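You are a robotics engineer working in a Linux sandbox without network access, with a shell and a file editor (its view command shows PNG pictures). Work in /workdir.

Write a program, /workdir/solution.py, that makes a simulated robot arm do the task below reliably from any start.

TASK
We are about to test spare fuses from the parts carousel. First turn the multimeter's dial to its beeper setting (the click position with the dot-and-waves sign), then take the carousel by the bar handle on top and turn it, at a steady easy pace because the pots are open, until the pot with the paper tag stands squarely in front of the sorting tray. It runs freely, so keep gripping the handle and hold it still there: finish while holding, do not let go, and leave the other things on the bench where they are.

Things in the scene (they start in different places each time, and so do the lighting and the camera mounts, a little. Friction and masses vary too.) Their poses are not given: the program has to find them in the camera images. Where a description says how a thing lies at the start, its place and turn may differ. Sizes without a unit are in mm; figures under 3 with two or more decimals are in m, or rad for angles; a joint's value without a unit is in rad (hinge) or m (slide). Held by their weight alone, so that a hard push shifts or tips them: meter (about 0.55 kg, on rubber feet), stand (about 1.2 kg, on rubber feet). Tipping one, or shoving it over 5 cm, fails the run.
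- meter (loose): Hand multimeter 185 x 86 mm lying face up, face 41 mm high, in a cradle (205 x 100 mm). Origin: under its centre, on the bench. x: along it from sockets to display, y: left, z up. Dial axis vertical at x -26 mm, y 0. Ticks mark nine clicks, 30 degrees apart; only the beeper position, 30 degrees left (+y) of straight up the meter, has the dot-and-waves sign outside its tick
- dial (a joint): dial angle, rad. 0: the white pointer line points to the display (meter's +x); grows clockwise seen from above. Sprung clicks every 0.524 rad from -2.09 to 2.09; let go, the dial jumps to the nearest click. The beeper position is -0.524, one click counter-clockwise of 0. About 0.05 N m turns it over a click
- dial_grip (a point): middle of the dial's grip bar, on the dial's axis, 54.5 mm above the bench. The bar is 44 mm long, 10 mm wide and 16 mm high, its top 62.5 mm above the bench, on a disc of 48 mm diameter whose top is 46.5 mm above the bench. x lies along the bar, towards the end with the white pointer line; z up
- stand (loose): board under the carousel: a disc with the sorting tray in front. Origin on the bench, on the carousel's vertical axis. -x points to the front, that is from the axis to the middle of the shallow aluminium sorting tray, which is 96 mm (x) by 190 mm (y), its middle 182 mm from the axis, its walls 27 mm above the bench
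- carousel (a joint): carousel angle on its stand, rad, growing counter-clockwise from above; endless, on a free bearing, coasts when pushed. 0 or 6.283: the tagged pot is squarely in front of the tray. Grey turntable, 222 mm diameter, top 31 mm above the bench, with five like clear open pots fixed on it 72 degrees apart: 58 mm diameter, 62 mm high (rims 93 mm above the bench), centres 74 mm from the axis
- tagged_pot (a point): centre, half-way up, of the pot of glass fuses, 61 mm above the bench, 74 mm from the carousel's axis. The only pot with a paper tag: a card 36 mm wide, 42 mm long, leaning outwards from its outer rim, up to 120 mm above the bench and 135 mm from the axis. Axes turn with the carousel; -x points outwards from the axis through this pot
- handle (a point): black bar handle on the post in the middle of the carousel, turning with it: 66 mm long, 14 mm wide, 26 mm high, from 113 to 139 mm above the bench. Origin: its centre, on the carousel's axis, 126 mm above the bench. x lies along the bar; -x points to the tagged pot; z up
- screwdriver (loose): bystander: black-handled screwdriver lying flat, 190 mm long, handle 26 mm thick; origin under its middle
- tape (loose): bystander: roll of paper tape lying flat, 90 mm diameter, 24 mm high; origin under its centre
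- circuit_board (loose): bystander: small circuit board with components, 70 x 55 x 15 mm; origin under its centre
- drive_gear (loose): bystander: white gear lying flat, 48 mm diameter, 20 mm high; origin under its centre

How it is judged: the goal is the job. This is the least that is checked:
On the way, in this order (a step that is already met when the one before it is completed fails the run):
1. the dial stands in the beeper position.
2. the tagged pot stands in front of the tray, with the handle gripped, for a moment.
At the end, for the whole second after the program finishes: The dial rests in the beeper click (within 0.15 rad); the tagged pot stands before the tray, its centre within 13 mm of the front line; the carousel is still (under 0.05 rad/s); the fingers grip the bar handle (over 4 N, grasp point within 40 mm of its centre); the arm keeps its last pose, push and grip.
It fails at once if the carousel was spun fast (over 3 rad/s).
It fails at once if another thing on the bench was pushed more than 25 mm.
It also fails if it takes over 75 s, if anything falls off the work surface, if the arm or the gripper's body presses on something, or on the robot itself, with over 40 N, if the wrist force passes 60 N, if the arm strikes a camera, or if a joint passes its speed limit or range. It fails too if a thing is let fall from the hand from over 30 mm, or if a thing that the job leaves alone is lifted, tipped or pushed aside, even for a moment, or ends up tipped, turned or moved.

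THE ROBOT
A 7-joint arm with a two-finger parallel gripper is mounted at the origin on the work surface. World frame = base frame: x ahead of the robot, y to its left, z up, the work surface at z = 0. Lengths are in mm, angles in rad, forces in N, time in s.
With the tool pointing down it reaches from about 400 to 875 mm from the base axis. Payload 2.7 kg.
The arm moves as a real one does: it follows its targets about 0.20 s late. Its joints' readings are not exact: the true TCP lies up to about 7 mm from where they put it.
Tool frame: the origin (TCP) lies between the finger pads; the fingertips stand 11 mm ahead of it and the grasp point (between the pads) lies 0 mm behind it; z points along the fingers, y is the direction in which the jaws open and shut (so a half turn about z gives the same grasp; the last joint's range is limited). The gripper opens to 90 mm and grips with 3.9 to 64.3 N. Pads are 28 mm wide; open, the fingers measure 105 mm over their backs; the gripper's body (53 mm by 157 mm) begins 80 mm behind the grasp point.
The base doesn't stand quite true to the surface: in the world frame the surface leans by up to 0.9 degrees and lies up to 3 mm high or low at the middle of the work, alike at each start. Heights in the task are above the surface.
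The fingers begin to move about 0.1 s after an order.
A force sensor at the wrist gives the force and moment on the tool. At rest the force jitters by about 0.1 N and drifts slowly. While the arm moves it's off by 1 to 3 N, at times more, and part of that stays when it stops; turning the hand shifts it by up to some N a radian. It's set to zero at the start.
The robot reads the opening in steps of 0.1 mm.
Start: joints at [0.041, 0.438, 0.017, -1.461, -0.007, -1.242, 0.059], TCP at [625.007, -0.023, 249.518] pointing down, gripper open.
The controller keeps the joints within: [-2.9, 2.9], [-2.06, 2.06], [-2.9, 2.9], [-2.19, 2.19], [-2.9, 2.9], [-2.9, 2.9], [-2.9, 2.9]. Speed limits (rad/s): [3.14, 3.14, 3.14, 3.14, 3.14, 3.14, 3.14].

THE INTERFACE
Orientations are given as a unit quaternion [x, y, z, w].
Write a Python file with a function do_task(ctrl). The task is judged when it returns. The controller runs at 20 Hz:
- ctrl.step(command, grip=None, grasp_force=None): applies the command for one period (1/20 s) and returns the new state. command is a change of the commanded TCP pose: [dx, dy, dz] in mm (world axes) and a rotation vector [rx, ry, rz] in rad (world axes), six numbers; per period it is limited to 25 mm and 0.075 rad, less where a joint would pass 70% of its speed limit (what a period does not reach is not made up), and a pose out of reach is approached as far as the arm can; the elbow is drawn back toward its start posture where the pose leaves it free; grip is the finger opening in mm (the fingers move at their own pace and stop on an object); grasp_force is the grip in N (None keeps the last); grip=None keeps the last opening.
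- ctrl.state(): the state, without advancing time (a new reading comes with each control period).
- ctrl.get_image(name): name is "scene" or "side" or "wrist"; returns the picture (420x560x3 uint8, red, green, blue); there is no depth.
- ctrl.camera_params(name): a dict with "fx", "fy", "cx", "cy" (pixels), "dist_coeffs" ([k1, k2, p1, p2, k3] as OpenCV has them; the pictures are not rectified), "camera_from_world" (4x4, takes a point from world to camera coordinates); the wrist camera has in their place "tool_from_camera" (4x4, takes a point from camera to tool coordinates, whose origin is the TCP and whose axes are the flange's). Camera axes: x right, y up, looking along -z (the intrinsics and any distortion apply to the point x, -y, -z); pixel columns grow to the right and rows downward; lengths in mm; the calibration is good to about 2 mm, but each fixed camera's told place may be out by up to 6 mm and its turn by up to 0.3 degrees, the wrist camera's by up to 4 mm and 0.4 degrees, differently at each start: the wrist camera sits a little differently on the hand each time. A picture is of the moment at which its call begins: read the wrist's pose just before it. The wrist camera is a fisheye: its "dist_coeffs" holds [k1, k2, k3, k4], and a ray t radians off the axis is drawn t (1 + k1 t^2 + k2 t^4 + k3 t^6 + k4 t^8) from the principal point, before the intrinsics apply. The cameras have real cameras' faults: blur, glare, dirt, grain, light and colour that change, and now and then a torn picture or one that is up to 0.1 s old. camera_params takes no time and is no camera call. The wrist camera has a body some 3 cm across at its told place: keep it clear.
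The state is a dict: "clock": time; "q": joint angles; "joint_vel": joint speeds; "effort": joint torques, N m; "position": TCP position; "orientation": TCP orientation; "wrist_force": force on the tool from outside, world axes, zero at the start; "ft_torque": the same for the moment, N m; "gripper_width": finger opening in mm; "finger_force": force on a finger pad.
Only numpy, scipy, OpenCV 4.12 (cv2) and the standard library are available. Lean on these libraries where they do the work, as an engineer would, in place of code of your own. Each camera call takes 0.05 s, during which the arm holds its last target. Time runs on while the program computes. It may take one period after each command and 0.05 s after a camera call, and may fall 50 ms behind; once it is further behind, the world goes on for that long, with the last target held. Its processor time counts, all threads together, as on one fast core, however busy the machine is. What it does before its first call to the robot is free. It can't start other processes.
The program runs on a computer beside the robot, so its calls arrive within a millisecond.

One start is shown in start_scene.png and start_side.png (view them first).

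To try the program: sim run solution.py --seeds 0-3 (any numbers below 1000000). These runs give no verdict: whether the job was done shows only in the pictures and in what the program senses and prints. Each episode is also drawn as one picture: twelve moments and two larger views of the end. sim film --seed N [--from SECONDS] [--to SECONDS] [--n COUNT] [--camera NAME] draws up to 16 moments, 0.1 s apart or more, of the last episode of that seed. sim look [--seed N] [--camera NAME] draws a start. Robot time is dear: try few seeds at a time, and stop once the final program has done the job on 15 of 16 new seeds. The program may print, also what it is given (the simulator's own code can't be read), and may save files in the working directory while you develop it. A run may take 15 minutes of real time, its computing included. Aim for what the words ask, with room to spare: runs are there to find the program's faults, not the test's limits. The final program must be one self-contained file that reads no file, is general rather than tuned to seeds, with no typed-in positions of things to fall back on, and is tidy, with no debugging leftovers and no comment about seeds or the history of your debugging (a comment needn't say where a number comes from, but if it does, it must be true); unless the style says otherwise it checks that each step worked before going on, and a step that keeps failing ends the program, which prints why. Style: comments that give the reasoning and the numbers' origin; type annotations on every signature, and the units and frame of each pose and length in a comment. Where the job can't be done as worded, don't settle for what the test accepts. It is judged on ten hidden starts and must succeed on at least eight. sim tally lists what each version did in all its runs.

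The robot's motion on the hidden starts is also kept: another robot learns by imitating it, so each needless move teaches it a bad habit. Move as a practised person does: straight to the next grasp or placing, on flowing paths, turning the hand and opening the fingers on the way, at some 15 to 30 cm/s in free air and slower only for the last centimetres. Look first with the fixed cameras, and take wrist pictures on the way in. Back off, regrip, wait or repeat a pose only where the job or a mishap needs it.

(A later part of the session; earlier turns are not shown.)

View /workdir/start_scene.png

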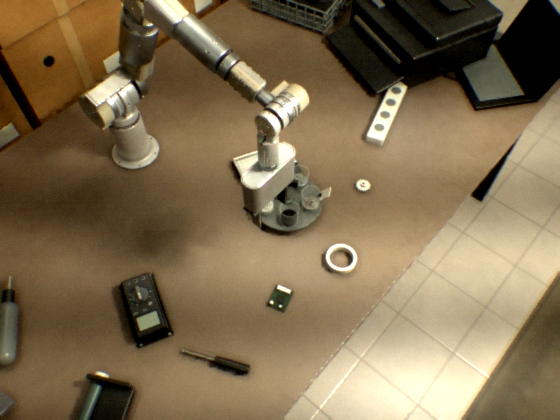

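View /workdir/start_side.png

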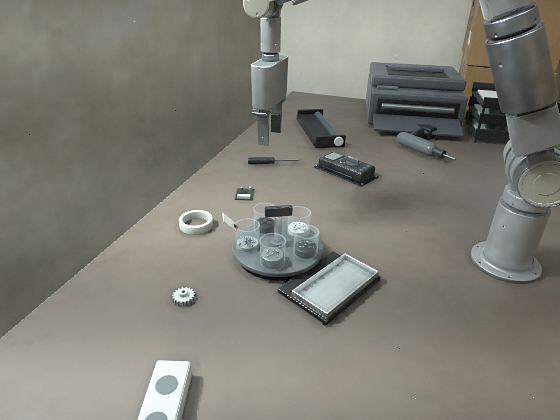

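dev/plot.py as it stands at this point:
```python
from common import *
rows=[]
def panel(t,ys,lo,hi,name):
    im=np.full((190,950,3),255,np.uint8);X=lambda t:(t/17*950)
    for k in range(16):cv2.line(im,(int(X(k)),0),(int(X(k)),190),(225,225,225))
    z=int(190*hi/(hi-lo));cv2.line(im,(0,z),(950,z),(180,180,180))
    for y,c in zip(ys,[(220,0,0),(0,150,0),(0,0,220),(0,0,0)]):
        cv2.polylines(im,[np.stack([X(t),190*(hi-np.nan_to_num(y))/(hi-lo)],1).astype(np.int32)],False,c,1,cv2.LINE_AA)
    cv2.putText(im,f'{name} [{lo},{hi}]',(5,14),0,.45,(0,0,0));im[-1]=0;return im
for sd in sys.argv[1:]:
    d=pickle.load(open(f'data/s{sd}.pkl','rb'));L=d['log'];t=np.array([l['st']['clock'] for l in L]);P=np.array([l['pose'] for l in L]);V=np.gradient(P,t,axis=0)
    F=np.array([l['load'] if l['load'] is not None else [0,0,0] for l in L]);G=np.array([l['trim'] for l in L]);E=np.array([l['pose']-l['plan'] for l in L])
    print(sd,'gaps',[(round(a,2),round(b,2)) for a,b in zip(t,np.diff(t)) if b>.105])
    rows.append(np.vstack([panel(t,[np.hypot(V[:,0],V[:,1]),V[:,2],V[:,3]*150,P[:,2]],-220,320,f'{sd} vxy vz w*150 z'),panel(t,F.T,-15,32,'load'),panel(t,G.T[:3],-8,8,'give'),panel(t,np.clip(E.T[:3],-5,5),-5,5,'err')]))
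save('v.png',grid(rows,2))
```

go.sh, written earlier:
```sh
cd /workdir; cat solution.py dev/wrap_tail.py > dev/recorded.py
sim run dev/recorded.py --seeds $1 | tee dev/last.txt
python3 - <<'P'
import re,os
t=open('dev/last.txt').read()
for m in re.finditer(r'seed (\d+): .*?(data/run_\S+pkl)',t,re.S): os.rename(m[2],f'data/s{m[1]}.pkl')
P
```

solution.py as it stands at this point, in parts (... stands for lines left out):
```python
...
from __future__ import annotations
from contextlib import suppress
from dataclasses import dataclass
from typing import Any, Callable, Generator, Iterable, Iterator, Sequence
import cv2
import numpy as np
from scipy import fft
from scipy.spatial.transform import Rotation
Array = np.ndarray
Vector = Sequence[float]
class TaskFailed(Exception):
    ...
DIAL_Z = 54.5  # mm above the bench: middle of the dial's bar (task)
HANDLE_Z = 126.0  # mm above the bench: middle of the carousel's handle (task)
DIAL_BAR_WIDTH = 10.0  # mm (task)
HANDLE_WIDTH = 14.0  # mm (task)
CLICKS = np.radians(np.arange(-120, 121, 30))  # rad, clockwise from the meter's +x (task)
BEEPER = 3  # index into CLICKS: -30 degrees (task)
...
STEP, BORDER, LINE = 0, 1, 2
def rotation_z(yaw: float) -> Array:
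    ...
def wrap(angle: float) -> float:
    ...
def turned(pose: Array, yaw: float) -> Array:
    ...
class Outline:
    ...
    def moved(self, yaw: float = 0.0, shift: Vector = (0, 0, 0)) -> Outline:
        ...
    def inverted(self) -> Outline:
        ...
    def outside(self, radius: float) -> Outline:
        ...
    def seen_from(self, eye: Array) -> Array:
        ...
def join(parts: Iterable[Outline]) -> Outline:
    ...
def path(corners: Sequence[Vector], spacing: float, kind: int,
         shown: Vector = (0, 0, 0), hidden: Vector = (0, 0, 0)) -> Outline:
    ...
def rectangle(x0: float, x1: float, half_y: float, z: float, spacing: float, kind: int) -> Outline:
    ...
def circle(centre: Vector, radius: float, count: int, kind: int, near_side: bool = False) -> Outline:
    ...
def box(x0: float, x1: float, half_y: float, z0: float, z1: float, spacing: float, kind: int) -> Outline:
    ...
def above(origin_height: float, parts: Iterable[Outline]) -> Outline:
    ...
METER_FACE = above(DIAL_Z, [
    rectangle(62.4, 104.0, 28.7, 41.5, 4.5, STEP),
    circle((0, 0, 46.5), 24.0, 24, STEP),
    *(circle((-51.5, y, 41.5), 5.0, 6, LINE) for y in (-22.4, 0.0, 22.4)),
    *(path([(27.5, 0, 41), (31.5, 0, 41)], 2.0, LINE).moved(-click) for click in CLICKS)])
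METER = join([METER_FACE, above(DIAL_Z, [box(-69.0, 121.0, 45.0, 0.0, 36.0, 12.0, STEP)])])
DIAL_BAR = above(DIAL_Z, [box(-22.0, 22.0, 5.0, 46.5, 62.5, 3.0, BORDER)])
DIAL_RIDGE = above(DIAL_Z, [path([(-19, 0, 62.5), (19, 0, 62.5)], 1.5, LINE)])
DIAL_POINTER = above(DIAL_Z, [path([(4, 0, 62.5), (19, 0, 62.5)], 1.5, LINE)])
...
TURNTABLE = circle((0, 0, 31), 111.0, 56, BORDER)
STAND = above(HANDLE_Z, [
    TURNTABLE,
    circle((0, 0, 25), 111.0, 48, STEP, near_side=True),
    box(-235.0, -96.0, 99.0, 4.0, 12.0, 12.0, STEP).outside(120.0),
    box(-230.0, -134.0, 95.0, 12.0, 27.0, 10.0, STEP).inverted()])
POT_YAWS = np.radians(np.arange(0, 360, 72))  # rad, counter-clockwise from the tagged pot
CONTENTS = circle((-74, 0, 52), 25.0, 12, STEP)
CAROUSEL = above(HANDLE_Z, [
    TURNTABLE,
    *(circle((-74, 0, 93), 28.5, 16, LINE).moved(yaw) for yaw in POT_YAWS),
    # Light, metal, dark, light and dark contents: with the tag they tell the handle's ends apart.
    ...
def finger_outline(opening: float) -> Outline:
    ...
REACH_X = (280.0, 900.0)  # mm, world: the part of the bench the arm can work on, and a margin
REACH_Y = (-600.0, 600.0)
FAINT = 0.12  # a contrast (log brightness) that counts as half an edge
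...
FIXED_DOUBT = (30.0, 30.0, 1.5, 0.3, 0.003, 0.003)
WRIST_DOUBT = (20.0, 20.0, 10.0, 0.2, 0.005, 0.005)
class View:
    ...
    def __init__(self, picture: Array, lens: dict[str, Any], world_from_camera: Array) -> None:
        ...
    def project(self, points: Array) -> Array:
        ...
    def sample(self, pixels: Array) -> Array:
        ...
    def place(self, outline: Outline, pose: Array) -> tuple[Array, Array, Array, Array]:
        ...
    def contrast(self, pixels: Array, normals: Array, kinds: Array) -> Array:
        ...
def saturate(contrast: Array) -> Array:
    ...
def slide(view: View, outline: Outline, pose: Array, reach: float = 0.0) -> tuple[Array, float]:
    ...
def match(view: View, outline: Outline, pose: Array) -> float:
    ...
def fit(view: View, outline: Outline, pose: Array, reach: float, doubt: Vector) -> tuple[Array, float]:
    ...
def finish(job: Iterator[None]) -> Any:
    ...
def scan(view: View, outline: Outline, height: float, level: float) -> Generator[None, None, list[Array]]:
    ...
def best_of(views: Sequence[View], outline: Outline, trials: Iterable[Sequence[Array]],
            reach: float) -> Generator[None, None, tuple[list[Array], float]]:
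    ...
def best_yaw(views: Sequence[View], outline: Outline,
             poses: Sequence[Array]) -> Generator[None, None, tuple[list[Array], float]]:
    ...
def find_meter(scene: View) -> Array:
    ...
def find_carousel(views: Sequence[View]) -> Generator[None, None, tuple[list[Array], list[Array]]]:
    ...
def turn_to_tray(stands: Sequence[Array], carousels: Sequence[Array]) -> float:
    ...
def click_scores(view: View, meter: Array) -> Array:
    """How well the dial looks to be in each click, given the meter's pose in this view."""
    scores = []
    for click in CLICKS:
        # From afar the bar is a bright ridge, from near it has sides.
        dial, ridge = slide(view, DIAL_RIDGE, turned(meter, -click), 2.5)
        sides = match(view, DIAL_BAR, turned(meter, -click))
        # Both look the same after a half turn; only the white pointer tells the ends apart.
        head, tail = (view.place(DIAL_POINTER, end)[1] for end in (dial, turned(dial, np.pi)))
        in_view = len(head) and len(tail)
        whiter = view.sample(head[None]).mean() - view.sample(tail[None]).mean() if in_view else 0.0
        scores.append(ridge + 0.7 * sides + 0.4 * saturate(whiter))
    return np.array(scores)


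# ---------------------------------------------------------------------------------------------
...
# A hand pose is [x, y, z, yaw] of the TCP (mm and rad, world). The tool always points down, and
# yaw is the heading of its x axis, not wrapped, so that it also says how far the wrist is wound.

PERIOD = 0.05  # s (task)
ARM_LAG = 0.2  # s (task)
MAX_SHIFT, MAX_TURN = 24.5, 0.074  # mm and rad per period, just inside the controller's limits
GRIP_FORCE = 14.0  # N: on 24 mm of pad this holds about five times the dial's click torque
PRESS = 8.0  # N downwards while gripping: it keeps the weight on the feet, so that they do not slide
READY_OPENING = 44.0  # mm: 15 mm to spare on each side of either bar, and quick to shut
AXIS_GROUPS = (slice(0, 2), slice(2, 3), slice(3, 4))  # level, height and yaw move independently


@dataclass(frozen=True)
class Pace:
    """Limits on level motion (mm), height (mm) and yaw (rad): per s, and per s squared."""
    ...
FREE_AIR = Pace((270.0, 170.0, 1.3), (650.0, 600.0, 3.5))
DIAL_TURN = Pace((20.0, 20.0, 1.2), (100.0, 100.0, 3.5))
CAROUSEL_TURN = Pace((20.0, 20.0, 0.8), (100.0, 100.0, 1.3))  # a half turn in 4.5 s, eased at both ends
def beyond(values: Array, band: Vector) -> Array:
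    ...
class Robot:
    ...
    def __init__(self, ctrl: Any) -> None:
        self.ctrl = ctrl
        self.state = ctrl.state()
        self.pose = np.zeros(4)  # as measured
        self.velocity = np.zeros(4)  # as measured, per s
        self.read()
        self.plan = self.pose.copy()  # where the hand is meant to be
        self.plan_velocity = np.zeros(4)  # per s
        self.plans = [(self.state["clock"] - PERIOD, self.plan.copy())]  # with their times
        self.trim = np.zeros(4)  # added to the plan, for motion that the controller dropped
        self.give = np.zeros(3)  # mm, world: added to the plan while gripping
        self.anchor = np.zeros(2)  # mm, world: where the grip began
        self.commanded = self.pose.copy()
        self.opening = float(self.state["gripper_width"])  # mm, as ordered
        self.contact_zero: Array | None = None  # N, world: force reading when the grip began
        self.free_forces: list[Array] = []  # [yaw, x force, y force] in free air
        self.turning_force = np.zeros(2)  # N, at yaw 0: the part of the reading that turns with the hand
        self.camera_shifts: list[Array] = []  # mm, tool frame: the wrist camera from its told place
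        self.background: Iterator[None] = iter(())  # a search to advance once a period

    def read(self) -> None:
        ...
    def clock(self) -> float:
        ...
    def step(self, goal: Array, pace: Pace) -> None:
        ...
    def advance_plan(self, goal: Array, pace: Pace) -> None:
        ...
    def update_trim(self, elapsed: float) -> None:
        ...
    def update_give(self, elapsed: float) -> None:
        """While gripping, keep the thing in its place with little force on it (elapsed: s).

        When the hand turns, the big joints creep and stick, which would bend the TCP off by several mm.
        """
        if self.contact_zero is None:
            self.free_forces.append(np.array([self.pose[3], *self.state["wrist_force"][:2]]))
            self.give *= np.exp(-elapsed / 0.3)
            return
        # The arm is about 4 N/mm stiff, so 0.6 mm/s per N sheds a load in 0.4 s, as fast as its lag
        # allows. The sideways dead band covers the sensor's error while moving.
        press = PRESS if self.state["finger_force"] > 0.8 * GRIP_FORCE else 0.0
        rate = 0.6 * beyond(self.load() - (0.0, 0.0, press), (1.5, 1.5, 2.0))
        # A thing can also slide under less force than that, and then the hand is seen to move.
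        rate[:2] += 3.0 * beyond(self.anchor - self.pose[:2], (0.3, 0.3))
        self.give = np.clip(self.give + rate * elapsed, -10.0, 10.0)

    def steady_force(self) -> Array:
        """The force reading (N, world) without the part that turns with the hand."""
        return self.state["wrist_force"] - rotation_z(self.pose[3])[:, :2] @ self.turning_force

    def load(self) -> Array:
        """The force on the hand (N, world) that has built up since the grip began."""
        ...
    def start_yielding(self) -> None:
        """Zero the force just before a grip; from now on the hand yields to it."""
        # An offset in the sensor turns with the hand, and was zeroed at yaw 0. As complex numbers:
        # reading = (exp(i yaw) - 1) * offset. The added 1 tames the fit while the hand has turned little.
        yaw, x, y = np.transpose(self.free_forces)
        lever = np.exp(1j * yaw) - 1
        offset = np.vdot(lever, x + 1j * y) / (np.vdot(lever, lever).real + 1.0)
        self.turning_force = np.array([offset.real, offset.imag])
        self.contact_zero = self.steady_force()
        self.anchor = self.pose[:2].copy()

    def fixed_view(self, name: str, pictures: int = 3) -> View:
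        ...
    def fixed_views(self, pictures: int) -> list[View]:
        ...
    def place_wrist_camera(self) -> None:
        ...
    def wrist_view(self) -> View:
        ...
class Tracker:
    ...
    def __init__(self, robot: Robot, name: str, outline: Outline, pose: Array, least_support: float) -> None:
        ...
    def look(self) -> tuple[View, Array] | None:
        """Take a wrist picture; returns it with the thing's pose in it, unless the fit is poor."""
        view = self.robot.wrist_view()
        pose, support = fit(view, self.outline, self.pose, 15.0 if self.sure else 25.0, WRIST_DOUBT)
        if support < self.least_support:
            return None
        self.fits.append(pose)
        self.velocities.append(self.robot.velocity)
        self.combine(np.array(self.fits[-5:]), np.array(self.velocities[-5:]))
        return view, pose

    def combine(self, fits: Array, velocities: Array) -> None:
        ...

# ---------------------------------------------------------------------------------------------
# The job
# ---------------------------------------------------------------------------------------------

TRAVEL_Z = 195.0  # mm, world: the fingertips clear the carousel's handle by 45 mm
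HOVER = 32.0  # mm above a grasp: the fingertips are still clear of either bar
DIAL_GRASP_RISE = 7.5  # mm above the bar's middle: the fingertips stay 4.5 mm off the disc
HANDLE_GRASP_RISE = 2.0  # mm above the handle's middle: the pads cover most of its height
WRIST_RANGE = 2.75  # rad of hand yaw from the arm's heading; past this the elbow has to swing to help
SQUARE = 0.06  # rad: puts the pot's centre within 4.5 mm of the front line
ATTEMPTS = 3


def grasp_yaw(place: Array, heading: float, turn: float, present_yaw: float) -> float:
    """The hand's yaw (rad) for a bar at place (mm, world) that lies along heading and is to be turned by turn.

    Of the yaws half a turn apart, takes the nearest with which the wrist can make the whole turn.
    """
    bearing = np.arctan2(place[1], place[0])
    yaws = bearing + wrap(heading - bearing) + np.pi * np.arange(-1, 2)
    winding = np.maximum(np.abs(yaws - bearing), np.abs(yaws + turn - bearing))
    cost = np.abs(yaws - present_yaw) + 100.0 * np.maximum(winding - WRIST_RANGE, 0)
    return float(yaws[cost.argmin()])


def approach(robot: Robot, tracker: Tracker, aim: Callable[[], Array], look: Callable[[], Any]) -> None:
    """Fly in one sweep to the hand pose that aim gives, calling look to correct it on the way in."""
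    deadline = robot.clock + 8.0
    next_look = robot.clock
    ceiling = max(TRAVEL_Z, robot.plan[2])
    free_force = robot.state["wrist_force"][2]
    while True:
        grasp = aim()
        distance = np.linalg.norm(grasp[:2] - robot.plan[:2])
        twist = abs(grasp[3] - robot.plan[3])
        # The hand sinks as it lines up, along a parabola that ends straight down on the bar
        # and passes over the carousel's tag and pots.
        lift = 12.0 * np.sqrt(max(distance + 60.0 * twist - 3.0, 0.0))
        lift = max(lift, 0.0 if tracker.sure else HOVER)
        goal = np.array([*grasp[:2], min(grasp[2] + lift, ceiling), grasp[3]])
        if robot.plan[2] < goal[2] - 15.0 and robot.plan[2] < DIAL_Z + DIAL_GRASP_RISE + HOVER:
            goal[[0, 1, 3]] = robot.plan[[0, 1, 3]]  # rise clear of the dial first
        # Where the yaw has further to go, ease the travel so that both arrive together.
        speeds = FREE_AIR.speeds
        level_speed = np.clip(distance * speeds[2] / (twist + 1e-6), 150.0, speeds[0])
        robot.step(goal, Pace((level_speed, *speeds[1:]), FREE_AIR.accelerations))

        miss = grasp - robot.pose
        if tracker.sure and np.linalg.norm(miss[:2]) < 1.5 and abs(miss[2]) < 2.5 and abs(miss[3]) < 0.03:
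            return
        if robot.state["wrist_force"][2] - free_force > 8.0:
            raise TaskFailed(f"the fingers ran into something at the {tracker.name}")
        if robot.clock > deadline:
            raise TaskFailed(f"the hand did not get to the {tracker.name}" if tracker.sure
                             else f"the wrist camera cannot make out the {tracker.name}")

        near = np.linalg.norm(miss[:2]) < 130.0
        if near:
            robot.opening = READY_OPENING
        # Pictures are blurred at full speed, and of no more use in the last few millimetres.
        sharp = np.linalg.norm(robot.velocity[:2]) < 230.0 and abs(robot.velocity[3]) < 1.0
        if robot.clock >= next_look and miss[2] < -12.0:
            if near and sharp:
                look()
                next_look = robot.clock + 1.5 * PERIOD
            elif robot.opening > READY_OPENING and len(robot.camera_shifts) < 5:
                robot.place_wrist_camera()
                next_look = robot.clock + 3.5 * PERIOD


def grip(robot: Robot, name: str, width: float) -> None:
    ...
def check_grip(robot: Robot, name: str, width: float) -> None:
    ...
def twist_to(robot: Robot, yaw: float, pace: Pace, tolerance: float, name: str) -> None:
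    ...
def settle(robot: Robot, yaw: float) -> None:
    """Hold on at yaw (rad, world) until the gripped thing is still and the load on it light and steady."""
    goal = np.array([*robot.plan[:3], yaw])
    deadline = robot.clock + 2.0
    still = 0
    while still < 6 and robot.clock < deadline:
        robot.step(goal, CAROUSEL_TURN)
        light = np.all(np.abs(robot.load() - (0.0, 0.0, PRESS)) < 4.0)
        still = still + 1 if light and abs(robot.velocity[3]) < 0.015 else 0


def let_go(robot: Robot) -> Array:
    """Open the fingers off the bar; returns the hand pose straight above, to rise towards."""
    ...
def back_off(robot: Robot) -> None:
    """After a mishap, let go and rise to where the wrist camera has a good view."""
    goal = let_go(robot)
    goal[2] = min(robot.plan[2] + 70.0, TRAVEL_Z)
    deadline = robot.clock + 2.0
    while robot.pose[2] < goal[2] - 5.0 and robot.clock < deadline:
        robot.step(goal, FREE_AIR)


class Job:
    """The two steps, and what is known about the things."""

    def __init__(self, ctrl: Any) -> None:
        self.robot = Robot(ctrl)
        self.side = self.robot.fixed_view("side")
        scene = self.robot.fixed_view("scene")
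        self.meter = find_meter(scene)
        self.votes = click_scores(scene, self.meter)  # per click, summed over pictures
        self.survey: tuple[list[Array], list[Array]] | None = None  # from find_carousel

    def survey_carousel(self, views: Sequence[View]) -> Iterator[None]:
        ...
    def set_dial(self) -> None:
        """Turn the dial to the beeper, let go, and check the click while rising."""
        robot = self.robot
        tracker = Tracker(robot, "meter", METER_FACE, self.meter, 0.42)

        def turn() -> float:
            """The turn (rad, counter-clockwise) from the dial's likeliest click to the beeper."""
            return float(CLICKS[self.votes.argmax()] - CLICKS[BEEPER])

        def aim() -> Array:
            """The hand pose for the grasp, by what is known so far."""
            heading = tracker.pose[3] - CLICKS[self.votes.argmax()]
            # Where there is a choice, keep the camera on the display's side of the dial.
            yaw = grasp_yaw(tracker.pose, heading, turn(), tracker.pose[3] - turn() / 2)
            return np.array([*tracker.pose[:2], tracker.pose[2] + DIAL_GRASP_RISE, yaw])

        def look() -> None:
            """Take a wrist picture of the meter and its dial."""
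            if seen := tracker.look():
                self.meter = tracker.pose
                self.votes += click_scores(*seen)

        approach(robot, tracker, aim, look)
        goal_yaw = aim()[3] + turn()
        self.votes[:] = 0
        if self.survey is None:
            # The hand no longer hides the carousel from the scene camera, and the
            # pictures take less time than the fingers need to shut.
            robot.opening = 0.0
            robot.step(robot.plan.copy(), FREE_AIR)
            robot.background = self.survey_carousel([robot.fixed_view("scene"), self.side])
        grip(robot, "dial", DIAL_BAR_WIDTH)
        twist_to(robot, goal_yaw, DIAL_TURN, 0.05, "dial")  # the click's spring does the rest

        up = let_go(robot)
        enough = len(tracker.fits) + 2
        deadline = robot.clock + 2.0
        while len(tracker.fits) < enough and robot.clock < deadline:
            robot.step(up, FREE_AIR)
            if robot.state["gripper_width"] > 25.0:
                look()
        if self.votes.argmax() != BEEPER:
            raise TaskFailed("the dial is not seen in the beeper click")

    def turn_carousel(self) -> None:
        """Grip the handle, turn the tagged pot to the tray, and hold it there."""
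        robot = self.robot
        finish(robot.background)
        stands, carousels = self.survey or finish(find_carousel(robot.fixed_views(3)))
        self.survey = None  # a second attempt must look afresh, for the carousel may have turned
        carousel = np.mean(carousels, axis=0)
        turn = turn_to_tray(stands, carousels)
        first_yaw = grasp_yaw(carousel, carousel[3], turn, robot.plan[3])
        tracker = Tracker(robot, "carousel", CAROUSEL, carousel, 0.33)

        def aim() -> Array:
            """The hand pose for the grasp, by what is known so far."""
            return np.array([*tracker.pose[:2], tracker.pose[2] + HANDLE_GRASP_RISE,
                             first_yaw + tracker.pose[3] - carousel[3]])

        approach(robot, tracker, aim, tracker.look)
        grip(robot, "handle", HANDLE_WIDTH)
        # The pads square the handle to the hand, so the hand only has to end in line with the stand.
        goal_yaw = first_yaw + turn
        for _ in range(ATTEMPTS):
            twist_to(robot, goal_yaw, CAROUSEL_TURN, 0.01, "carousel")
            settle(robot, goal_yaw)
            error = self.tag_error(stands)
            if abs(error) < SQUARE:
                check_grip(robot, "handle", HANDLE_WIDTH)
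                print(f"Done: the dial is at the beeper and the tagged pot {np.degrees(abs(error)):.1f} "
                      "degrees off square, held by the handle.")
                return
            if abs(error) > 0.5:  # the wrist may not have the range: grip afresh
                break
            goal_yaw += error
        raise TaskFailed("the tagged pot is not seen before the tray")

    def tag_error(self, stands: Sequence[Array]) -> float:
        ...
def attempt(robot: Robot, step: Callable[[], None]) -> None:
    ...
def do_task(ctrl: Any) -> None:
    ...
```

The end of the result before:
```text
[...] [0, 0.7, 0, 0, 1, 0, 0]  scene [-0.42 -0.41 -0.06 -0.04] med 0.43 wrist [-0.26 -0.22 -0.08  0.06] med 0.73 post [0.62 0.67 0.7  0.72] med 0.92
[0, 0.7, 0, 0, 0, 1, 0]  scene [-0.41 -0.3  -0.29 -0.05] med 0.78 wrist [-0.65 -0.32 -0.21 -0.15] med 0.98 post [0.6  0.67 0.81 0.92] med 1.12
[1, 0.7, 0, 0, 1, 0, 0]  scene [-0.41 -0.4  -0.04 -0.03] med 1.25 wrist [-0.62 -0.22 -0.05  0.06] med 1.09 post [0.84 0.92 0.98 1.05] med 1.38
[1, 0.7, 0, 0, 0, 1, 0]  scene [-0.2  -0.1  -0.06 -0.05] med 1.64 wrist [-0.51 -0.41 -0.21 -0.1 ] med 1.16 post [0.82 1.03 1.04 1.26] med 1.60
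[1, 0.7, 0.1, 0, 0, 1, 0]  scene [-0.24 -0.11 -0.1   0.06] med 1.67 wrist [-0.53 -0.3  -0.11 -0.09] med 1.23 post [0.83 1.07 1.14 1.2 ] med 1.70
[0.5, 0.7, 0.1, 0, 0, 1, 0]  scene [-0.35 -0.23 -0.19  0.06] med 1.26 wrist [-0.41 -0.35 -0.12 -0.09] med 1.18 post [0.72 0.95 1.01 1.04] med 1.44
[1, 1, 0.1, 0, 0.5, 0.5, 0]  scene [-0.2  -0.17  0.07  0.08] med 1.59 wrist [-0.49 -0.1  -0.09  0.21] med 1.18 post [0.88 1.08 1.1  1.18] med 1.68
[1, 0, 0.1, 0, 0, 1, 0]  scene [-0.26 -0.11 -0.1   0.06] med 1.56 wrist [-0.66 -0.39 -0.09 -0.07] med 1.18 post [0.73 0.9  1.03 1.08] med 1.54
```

```bash
cd /workdir; cat >> dev/t5.py <<'E'
print()
for w in([1,1,.3,0,1,0,0],[1,1,.3,0,0,1,0],[1,1,.4,0,0,1,0],[1,1,.25,0,.5,.5,0],[1,1,.4,0,.5,0,0]):
    print(w)
    for k in('scene','wrist','post'):
        m=[]
        for kind,sd,f,t in out:
            if kind==k: sc=f@w;m.append((round(float(sc[t]-np.delete(sc,t).max()),2),sd,int(np.argsort(-sc)[0])*30-120))
        print('  ',k,sorted(m)[:5])
E
python3 dev/t5.py | tail -20
```

```text
[1, 1, 0.3, 0, 1, 0, 0]
   scene [(-0.41, 136, 90), (-0.37, 136, 90), (0.3, 124, 60), (0.31, 110, 60), (0.31, 124, 60)]
   wrist [(-0.56, 2, -60), (-0.09, 1, 60), (0.15, 124, 60), (0.25, 136, 60), (0.31, 136, 60)]
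   post [(0.71, 136, -30), (0.89, 124, -30), (1.02, 4, -30), (1.14, 1, -30), (1.38, 124, -30)]
[1, 1, 0.3, 0, 0, 1, 0]
   scene [(-0.32, 136, 120), (-0.21, 136, 120), (-0.09, 119, 60), (0.28, 124, 60), (0.3, 138, 60)]
   wrist [(-0.53, 2, -60), (-0.13, 1, 60), (-0.03, 136, -90), (0.16, 124, 60), (0.27, 117, 30)]
   post [(0.88, 124, -30), (1.04, 136, -30), (1.14, 4, -30), (1.33, 124, -30), (1.68, 1, -30)]
[1, 1, 0.4, 0, 0, 1, 0]
   scene [(-0.36, 136, 120), (-0.26, 136, 120), (-0.08, 119, 60), (0.39, 124, 60), (0.4, 138, 60)]
   wrist [(-0.55, 2, -60), (-0.14, 1, 60), (0.04, 136, 60), (0.26, 117, 30), (0.28, 124, 60)]
   post [(0.88, 124, -30), (0.93, 136, -30), (1.13, 4, -30), (1.36, 124, -30), (1.65, 136, -30)]
[1, 1, 0.25, 0, 0.5, 0.5, 0]
   scene [(-0.28, 136, 90), (-0.23, 136, 90), (0.12, 119, 30), (0.24, 124, 60), (0.25, 124, 60)]
   wrist [(-0.53, 2, -60), (-0.11, 1, 60), (0.09, 124, 60), (0.4, 117, 30), (0.41, 124, 60)]
   post [(0.88, 124, -30), (0.93, 136, -30), (1.08, 4, -30), (1.34, 124, -30), (1.41, 1, -30)]
[1, 1, 0.4, 0, 0.5, 0, 0]
   scene [(-0.27, 136, 90), (-0.21, 136, 90), (0.28, 119, 30), (0.4, 110, 60), (0.4, 138, 60)]
   wrist [(-0.43, 2, -60), (-0.13, 136, -120), (-0.08, 136, -120), (-0.07, 1, 60), (-0.0, 136, -120)]
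   post [(0.34, 136, -30), (0.63, 124, -30), (0.68, 4, -30), (0.83, 1, -30), (0.86, 136, -30)]
```

```bash
cd /workdir; python3 - <<'E'
s=open('solution.py').read()
def rep(a,b):
    global s
    assert s.count(a)==1,a
    s=s.replace(a,b)
def between(a,b,new):
    global s
    i=s.index(a);j=s.index(b,i);s=s[:i]+new+s[j:]
between('        # From afar the bar is a bright ridge','    return np.array(scores)','''        # From afar the bar is a bright ridge, from near it has sides.
        dial = turned(meter, -click)
        centred, ridge = slide(view, DIAL_RIDGE, dial, 2.5)
        sides = match(view, DIAL_BAR, dial)
        # Both look the same after a half turn; only the white pointer tells the ends apart. From
        # near it is a line. From afar it just brightens its end, a weaker sign, as shadows can fake it.
        pointer = slide(view, DIAL_POINTER, dial, 2.5)[1]
        head, tail = (view.place(DIAL_POINTER, end)[1] for end in (centred, turned(centred, np.pi)))
        in_view = len(head) and len(tail)
        whiter = view.sample(head[None]).mean() - view.sample(tail[None]).mean() if in_view else 0.0
        scores.append(ridge + sides + pointer + 0.3 * saturate(whiter))
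''')
rep('''        self.anchor = np.zeros(2)  # mm, world: where the grip began
''','')
rep('''        self.anchor = self.pose[:2].copy()
''','')
between('PRESS = 8.0','READY_OPENING =','''# The load on the hand (N, world) that is let be while gripping: its middle, and its half width.
# Sideways the band covers the sensor's error while moving. Upright it is a light press of 6 to 18 N,
# because the load was measured to swing by some 18 N whenever the shoulder joint's friction reverses:
# with the press a swing does not take the weight off the thing's feet, which would let them slide.
LOAD_MIDDLE, LOAD_BAND = (0.0, 0.0, 12.0), (1.5, 1.5, 6.0)
''')
between('''        """While gripping, keep the thing''','    def steady_force(','''        """While gripping, yield to the load (elapsed: s).

        The grip is never quite on the axis, and as the hand turns the big joints creep and stick;
        either would drag the thing by some mm.
        """
        if self.contact_zero is None:
            self.free_forces.append(np.array([self.pose[3], *self.state["wrist_force"][:2]]))
            self.give *= np.exp(-elapsed / 0.3)
        elif self.state["finger_force"] > 0.5 * GRIP_FORCE:
            # The arm is about 4 N/mm stiff, so 0.6 mm/s per N sheds a load in 0.4 s, about as
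            # fast as its lag allows.
            self.give = np.clip(self.give + 0.6 * self.excess_load() * elapsed, -10.0, 10.0)

    def excess_load(self) -> Array:
        """The part of the load (N, world) that lies outside its band."""
        return beyond(self.load() - LOAD_MIDDLE, LOAD_BAND)

''')
rep('''    while still < 6 and''','''    while still < 4 and''')
rep("np.all(np.abs(robot.load() - (0.0, 0.0, PRESS)) < 4.0)","np.all(np.abs(robot.excess_load()) < 3.0)")
rep("self.combine(np.array(self.fits[-5:]), np.array(self.velocities[-5:]))","self.combine(np.array(self.fits[-7:]), np.array(self.velocities[-7:]))")
rep("DIAL_GRASP_RISE = 7.5  # mm above the bar's middle: the fingertips stay 4.5 mm off the disc","DIAL_GRASP_RISE = 8.5  # mm above the bar's middle: the fingertips stay 5.5 mm off the disc")
rep('''        # Pictures are blurred at full speed, and of no more use in the last few millimetres.
''','''        # At full speed the bench is blurred, which only helps to pick out the fingers.
''')
rep("        if robot.clock >= next_look and miss[2] < -12.0:","        if robot.clock >= next_look:")
between('''        scene = self.robot.fixed_view("scene")
        self.meter''','        self.survey: tuple','''        self.meter: Array | None = None  # its pose, once the wrist camera is sure of it
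        self.votes = np.zeros(len(CLICKS))  # click scores, summed over pictures
''')
rep('''        tracker = Tracker(robot, "meter", METER_FACE, self.meter, 0.42)
''','''        meter = self.meter
        if meter is None:
            scene = robot.fixed_view("scene")
            meter = find_meter(scene)
            self.votes = click_scores(scene, meter)
        tracker = Tracker(robot, "meter", METER_FACE, meter, 0.42)
''')
rep('''            # Where there is a choice, keep the camera on the display's side of the dial.
            yaw = grasp_yaw(tracker.pose, heading, turn(), tracker.pose[3] - turn() / 2)
''','''            # Keep the camera on the display's side of the dial; half a click off, so as never to tie.
            yaw = grasp_yaw(tracker.pose, heading, turn(), tracker.pose[3] - np.radians(15))
''')
rep('''                self.meter = tracker.pose
                self.votes += click_scores(*seen)
''','''                self.votes += click_scores(*seen)
            if tracker.sure:
                self.meter = tracker.pose
''')
between("        enough = len(tracker.fits) + 2",'    def turn_carousel','''        deadline = robot.clock + 2.0
        # A good picture puts the right click about 1 ahead of the rest; ask for more than one picture's worth.
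        while self.votes[BEEPER] - np.delete(self.votes, BEEPER).max() < 1.5 and robot.clock < deadline:
            robot.step(up, FREE_AIR)
            if robot.state["gripper_width"] > 25.0:
                look()
        if self.votes.argmax() != BEEPER:
            raise TaskFailed("the dial is not seen in the beeper click")

''')
rep("turn: float, present_yaw: float)","turn: float, preferred: float)")
rep("takes the nearest with which the wrist can make the whole turn.","takes the one nearest to preferred with which the wrist can make the\n    whole turn, or failing that the one that winds it least.")
rep("np.abs(yaws - present_yaw)","np.abs(yaws - preferred)")
rep("ask for more than one picture's worth.","ask for a little more.")
open('solution.py','w').write(s)
E
bash dev/go.sh 103,117,136,119 | grep -v -e data/ -e drawn; python3 dev/summ.py 103 117 136 119;python3 dev/plot.py 103 117 136 119
```

View /workdir/v.png

```text
seed 103: ran (17.09 s, 0.34 s of it while the program computed)
  peaks (forces smoothed over 0.04 s; joint_speed as a share of its limit): {'wrist_N': 25.8, 'joint_speed': 0.34}
  printed:
    Done: the dial is at the beeper and the tagged pot 0.2 degrees off square, held by the handle.
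seed 117: ran (16.07 s, 0.28 s of it while the program computed)
  peaks (forces smoothed over 0.04 s; joint_speed as a share of its limit): {'wrist_N': 28.85, 'joint_speed': 0.54}
  printed:
    Done: the dial is at the beeper and the tagged pot 0.6 degrees off square, held by the handle.
seed 136: ran (16.43 s, 0.58 s of it while the program computed)
  peaks (forces smoothed over 0.04 s; joint_speed as a share of its limit): {'wrist_N': 25.67, 'joint_speed': 0.34}
  printed:
    Done: the dial is at the beeper and the tagged pot 0.3 degrees off square, held by the handle.
seed 119: stopped at 23.36 s: the program stopped with an error, or used up its computing time (23.36 s, 0.36 s of it while the program computed)
  peaks (forces smoothed over 0.04 s; joint_speed as a share of its limit): {'wrist_N': 23.5, 'joint_speed': 0.32}
  printed:
    Traceback (most recent call last):
      File "/workdir/dev/recorded.py", line 975, in do_task
        _pk.dump(dict(cams=cams,log=rec.log,shots=rec.shots,ev=rec.ev,shift=np.median(rec.robot.camera_shifts,axis=0)),open(name,'wb'));print(name)
        ~~~~~~~~^^^^^^^^^^^^^^^^^^^^^^^^^^^^^^^^^^^^^^^^^^^^^^^^^^^^^^^^^^^^^^^^^^^^^^^^^^^^^^^^^^^^^^^^^^^^^^^^^^^^^^^^^^^^^^^^^^^^^^^
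    OSError: [Errno 27] File too large
    Trying again: the wrist camera cannot make out the meter.
    Done: the dial is at the beeper and the tagged pot 0.1 degrees off square, held by the handle.
4 run
== seed 103 shift [ 3.2 -2.3 -0.9] nF 5 tf [ 0.8 -0.1] max|q7| 2.70 |q3| 0.46
  grip 3.7-5.7 at [ 368.3 -380.1   68.6   -0.8] turn 89 err0 [1.2 0.7 0.4] drift max 1.3 end [-0.8 -1.  -1.3] Fxy 8 Fz -0..24 Mz 0.10
      support [0.44 0.52 0.61 0.93 0.93 0.92 0.95 0.9  0.95 0.93] last fit [ 367.2 -380.9   58. ]
  grip 9.3-15.7 at [490.4  78.6 130.4   3.1] turn -164 err0 [ 0.1 -0.8  0. ] drift max 1.4 end [ 1.   0.8 -1. ] Fxy 7 Fz 0..26 Mz 0.18
      support [0.37 0.48 0.49 0.48 0.48 0.49 0.51 0.56 0.61 0.52] last fit [490.2  79.2 129. ]
  clicks [(60, 0.4), (60, 0.4), (60, 0.3), (60, 0.6), (60, 0.9), (60, 0.9), (60, 0.9), (60, 1.0), (60, 1.1), (60, 1.0), (60, 1.0), (-30, 2.1)]
  meter moved [-0.  -0.6] -0.5
  stand [11.7 11.9] car [176.  175.8] turn -164.1 stand moved [0. 0. 0. 0.]
  stand [11.7 11.9] car [11.1 13. ] turn -0.2 stand moved [-0.1  0.2 -0.1 -0.5]
== seed 117 shift [-0.4 -0.5 -3.5] nF 5 tf [ 1.4 -1.5] max|q7| 2.19 |q3| 0.25
  grip 2.9-4.5 at [ 431.9 -189.5   66.8   -0.4] turn 59 err0 [ 0.5 -0.2  0.9] drift max 0.3 end [ 0.1  0.2 -1.2] Fxy 7 Fz 0..31 Mz 0.08
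      support [0.43 0.44 0.67 0.7  0.68 0.78 0.91 0.89 0.92 0.92] last fit [ 431.5 -189.    54.6]
  grip 8.0-14.7 at [434.3 245.2 129.4  -0.1] turn 165 err0 [ 1.2 -0.9  0.4] drift max 4.7 end [-4.6  0.4 -0.8] Fxy 11 Fz -3..27 Mz 0.09
      support [0.32 0.3  0.43 0.4  0.54 0.63 0.59 0.6  0.63 0.64 0.61] last fit [432.9 246.4 127.3]
  clicks [(30, 2.2), (30, 1.1), (30, 1.1), (30, 1.6), (30, 1.7), (30, 1.9), (30, 1.9), (30, 1.8), (30, 1.9), (30, 2.0), (30, 2.0), (-30, 1.9)]
  meter moved [ 0.1 -1.3] -0.4
  stand [-18.6 -18.2] car [176.9 176.1] turn 165.1 stand moved [0. 0. 0. 0.]
  stand [-19.  -18.7] car [-18.7 -17.7] turn -0.6 stand moved [-1.8 -2.3 -2.  -3.7]
== seed 136 shift [-0.1  2.9 -2.3] nF 5 tf [-0.6 -0.1] max|q7| 2.24 |q3| 0.37
  grip 4.3-6.3 at [ 405.8 -289.3   68.2   -1.1] turn 89 err0 [0.5 0.1 0.4] drift max 0.8 end [-0.3 -0.8 -1.2] Fxy 6 Fz -0..25 Mz 0.10
      support [0.33 0.32 0.45 0.87 0.94 0.96 0.97 0.89 0.93 0.98 0.95 0.91 0.91 0.89 0.88 0.91 0.92] last fit [ 405.2 -289.4   59.2]
  grip 10.1-15.0 at [572.  252.5 129.3   1.1] turn 101 err0 [ 0.4 -0.9  0. ] drift max 2.1 end [ 0.3  0.5 -1.1] Fxy 10 Fz -1..24 Mz 0.14
      support [0.4  0.49 0.66 0.63 0.61 0.6  0.57 0.61 0.63] last fit [571.6 253.3 127.6]
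  clicks [(90, 0.1), (60, 0.5), (60, 0.3), (60, 0.4), (60, 0.5), (60, 0.4), (60, 0.3), (60, 0.2), (60, 0.6), (60, 0.6), (60, 0.7), (60, 0.7), (60, 0.7), (60, 0.6), (60, 0.8), (60, 0.4), (-30, 1.4), (-30, 1.6)]
  meter moved [-0.4 -1.3] -0.4
  stand [-18.4 -18.7] car [-119.1 -119. ] turn 100.5 stand moved [0. 0. 0. 0.]
  stand [-18.6 -18.9] car [-19.6 -18.5] turn 0.3 stand moved [-1.9 -0.3 -1.3 -1.5]
103 gaps [(np.float64(3.42), np.float64(0.2)), (np.float64(14.52), np.float64(0.24))]
117 gaps [(np.float64(2.64), np.float64(0.2)), (np.float64(13.49), np.float64(0.24))]
136 gaps [(np.float64(2.5), np.float64(0.17)), (np.float64(4.02), np.float64(0.2)), (np.float64(8.82), np.float64(0.17)), (np.float64(13.84), np.float64(0.24))]
Traceback (most recent call last):
  File "/workdir/dev/summ.py", line 4, in <module>
    d=pickle.load(open(f'data/s{sd}.pkl','rb'));L=d['log'];print('== seed',sd,'shift',d['shift'].round(1),'nF',sum(e[0]=='F' and e[3]>.45 for e in d['ev']),'tf',L[-1]['tf'].round(1),'max|q7| %.2f |q3| %.2f'%tuple(np.abs([l['st']['q'] for l in L]).max(0)[[6,2]]))
                  ~~~~^^^^^^^^^^^^^^^^^^^^^^^^
FileNotFoundError: [Errno 2] No such file or directory: 'data/s119.pkl'
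Traceback (most recent call last):
  File "/workdir/dev/plot.py", line 11, in <module>
    d=pickle.load(open(f'data/s{sd}.pkl','rb'));L=d['log'];t=np.array([l['st']['clock'] for l in L]);P=np.array([l['pose'] for l in L]);V=np.gradient(P,t,axis=0)
                  ~~~~^^^^^^^^^^^^^^^^^^^^^^^^
FileNotFoundError: [Errno 2] No such file or directory: 'data/s119.pkl'
```

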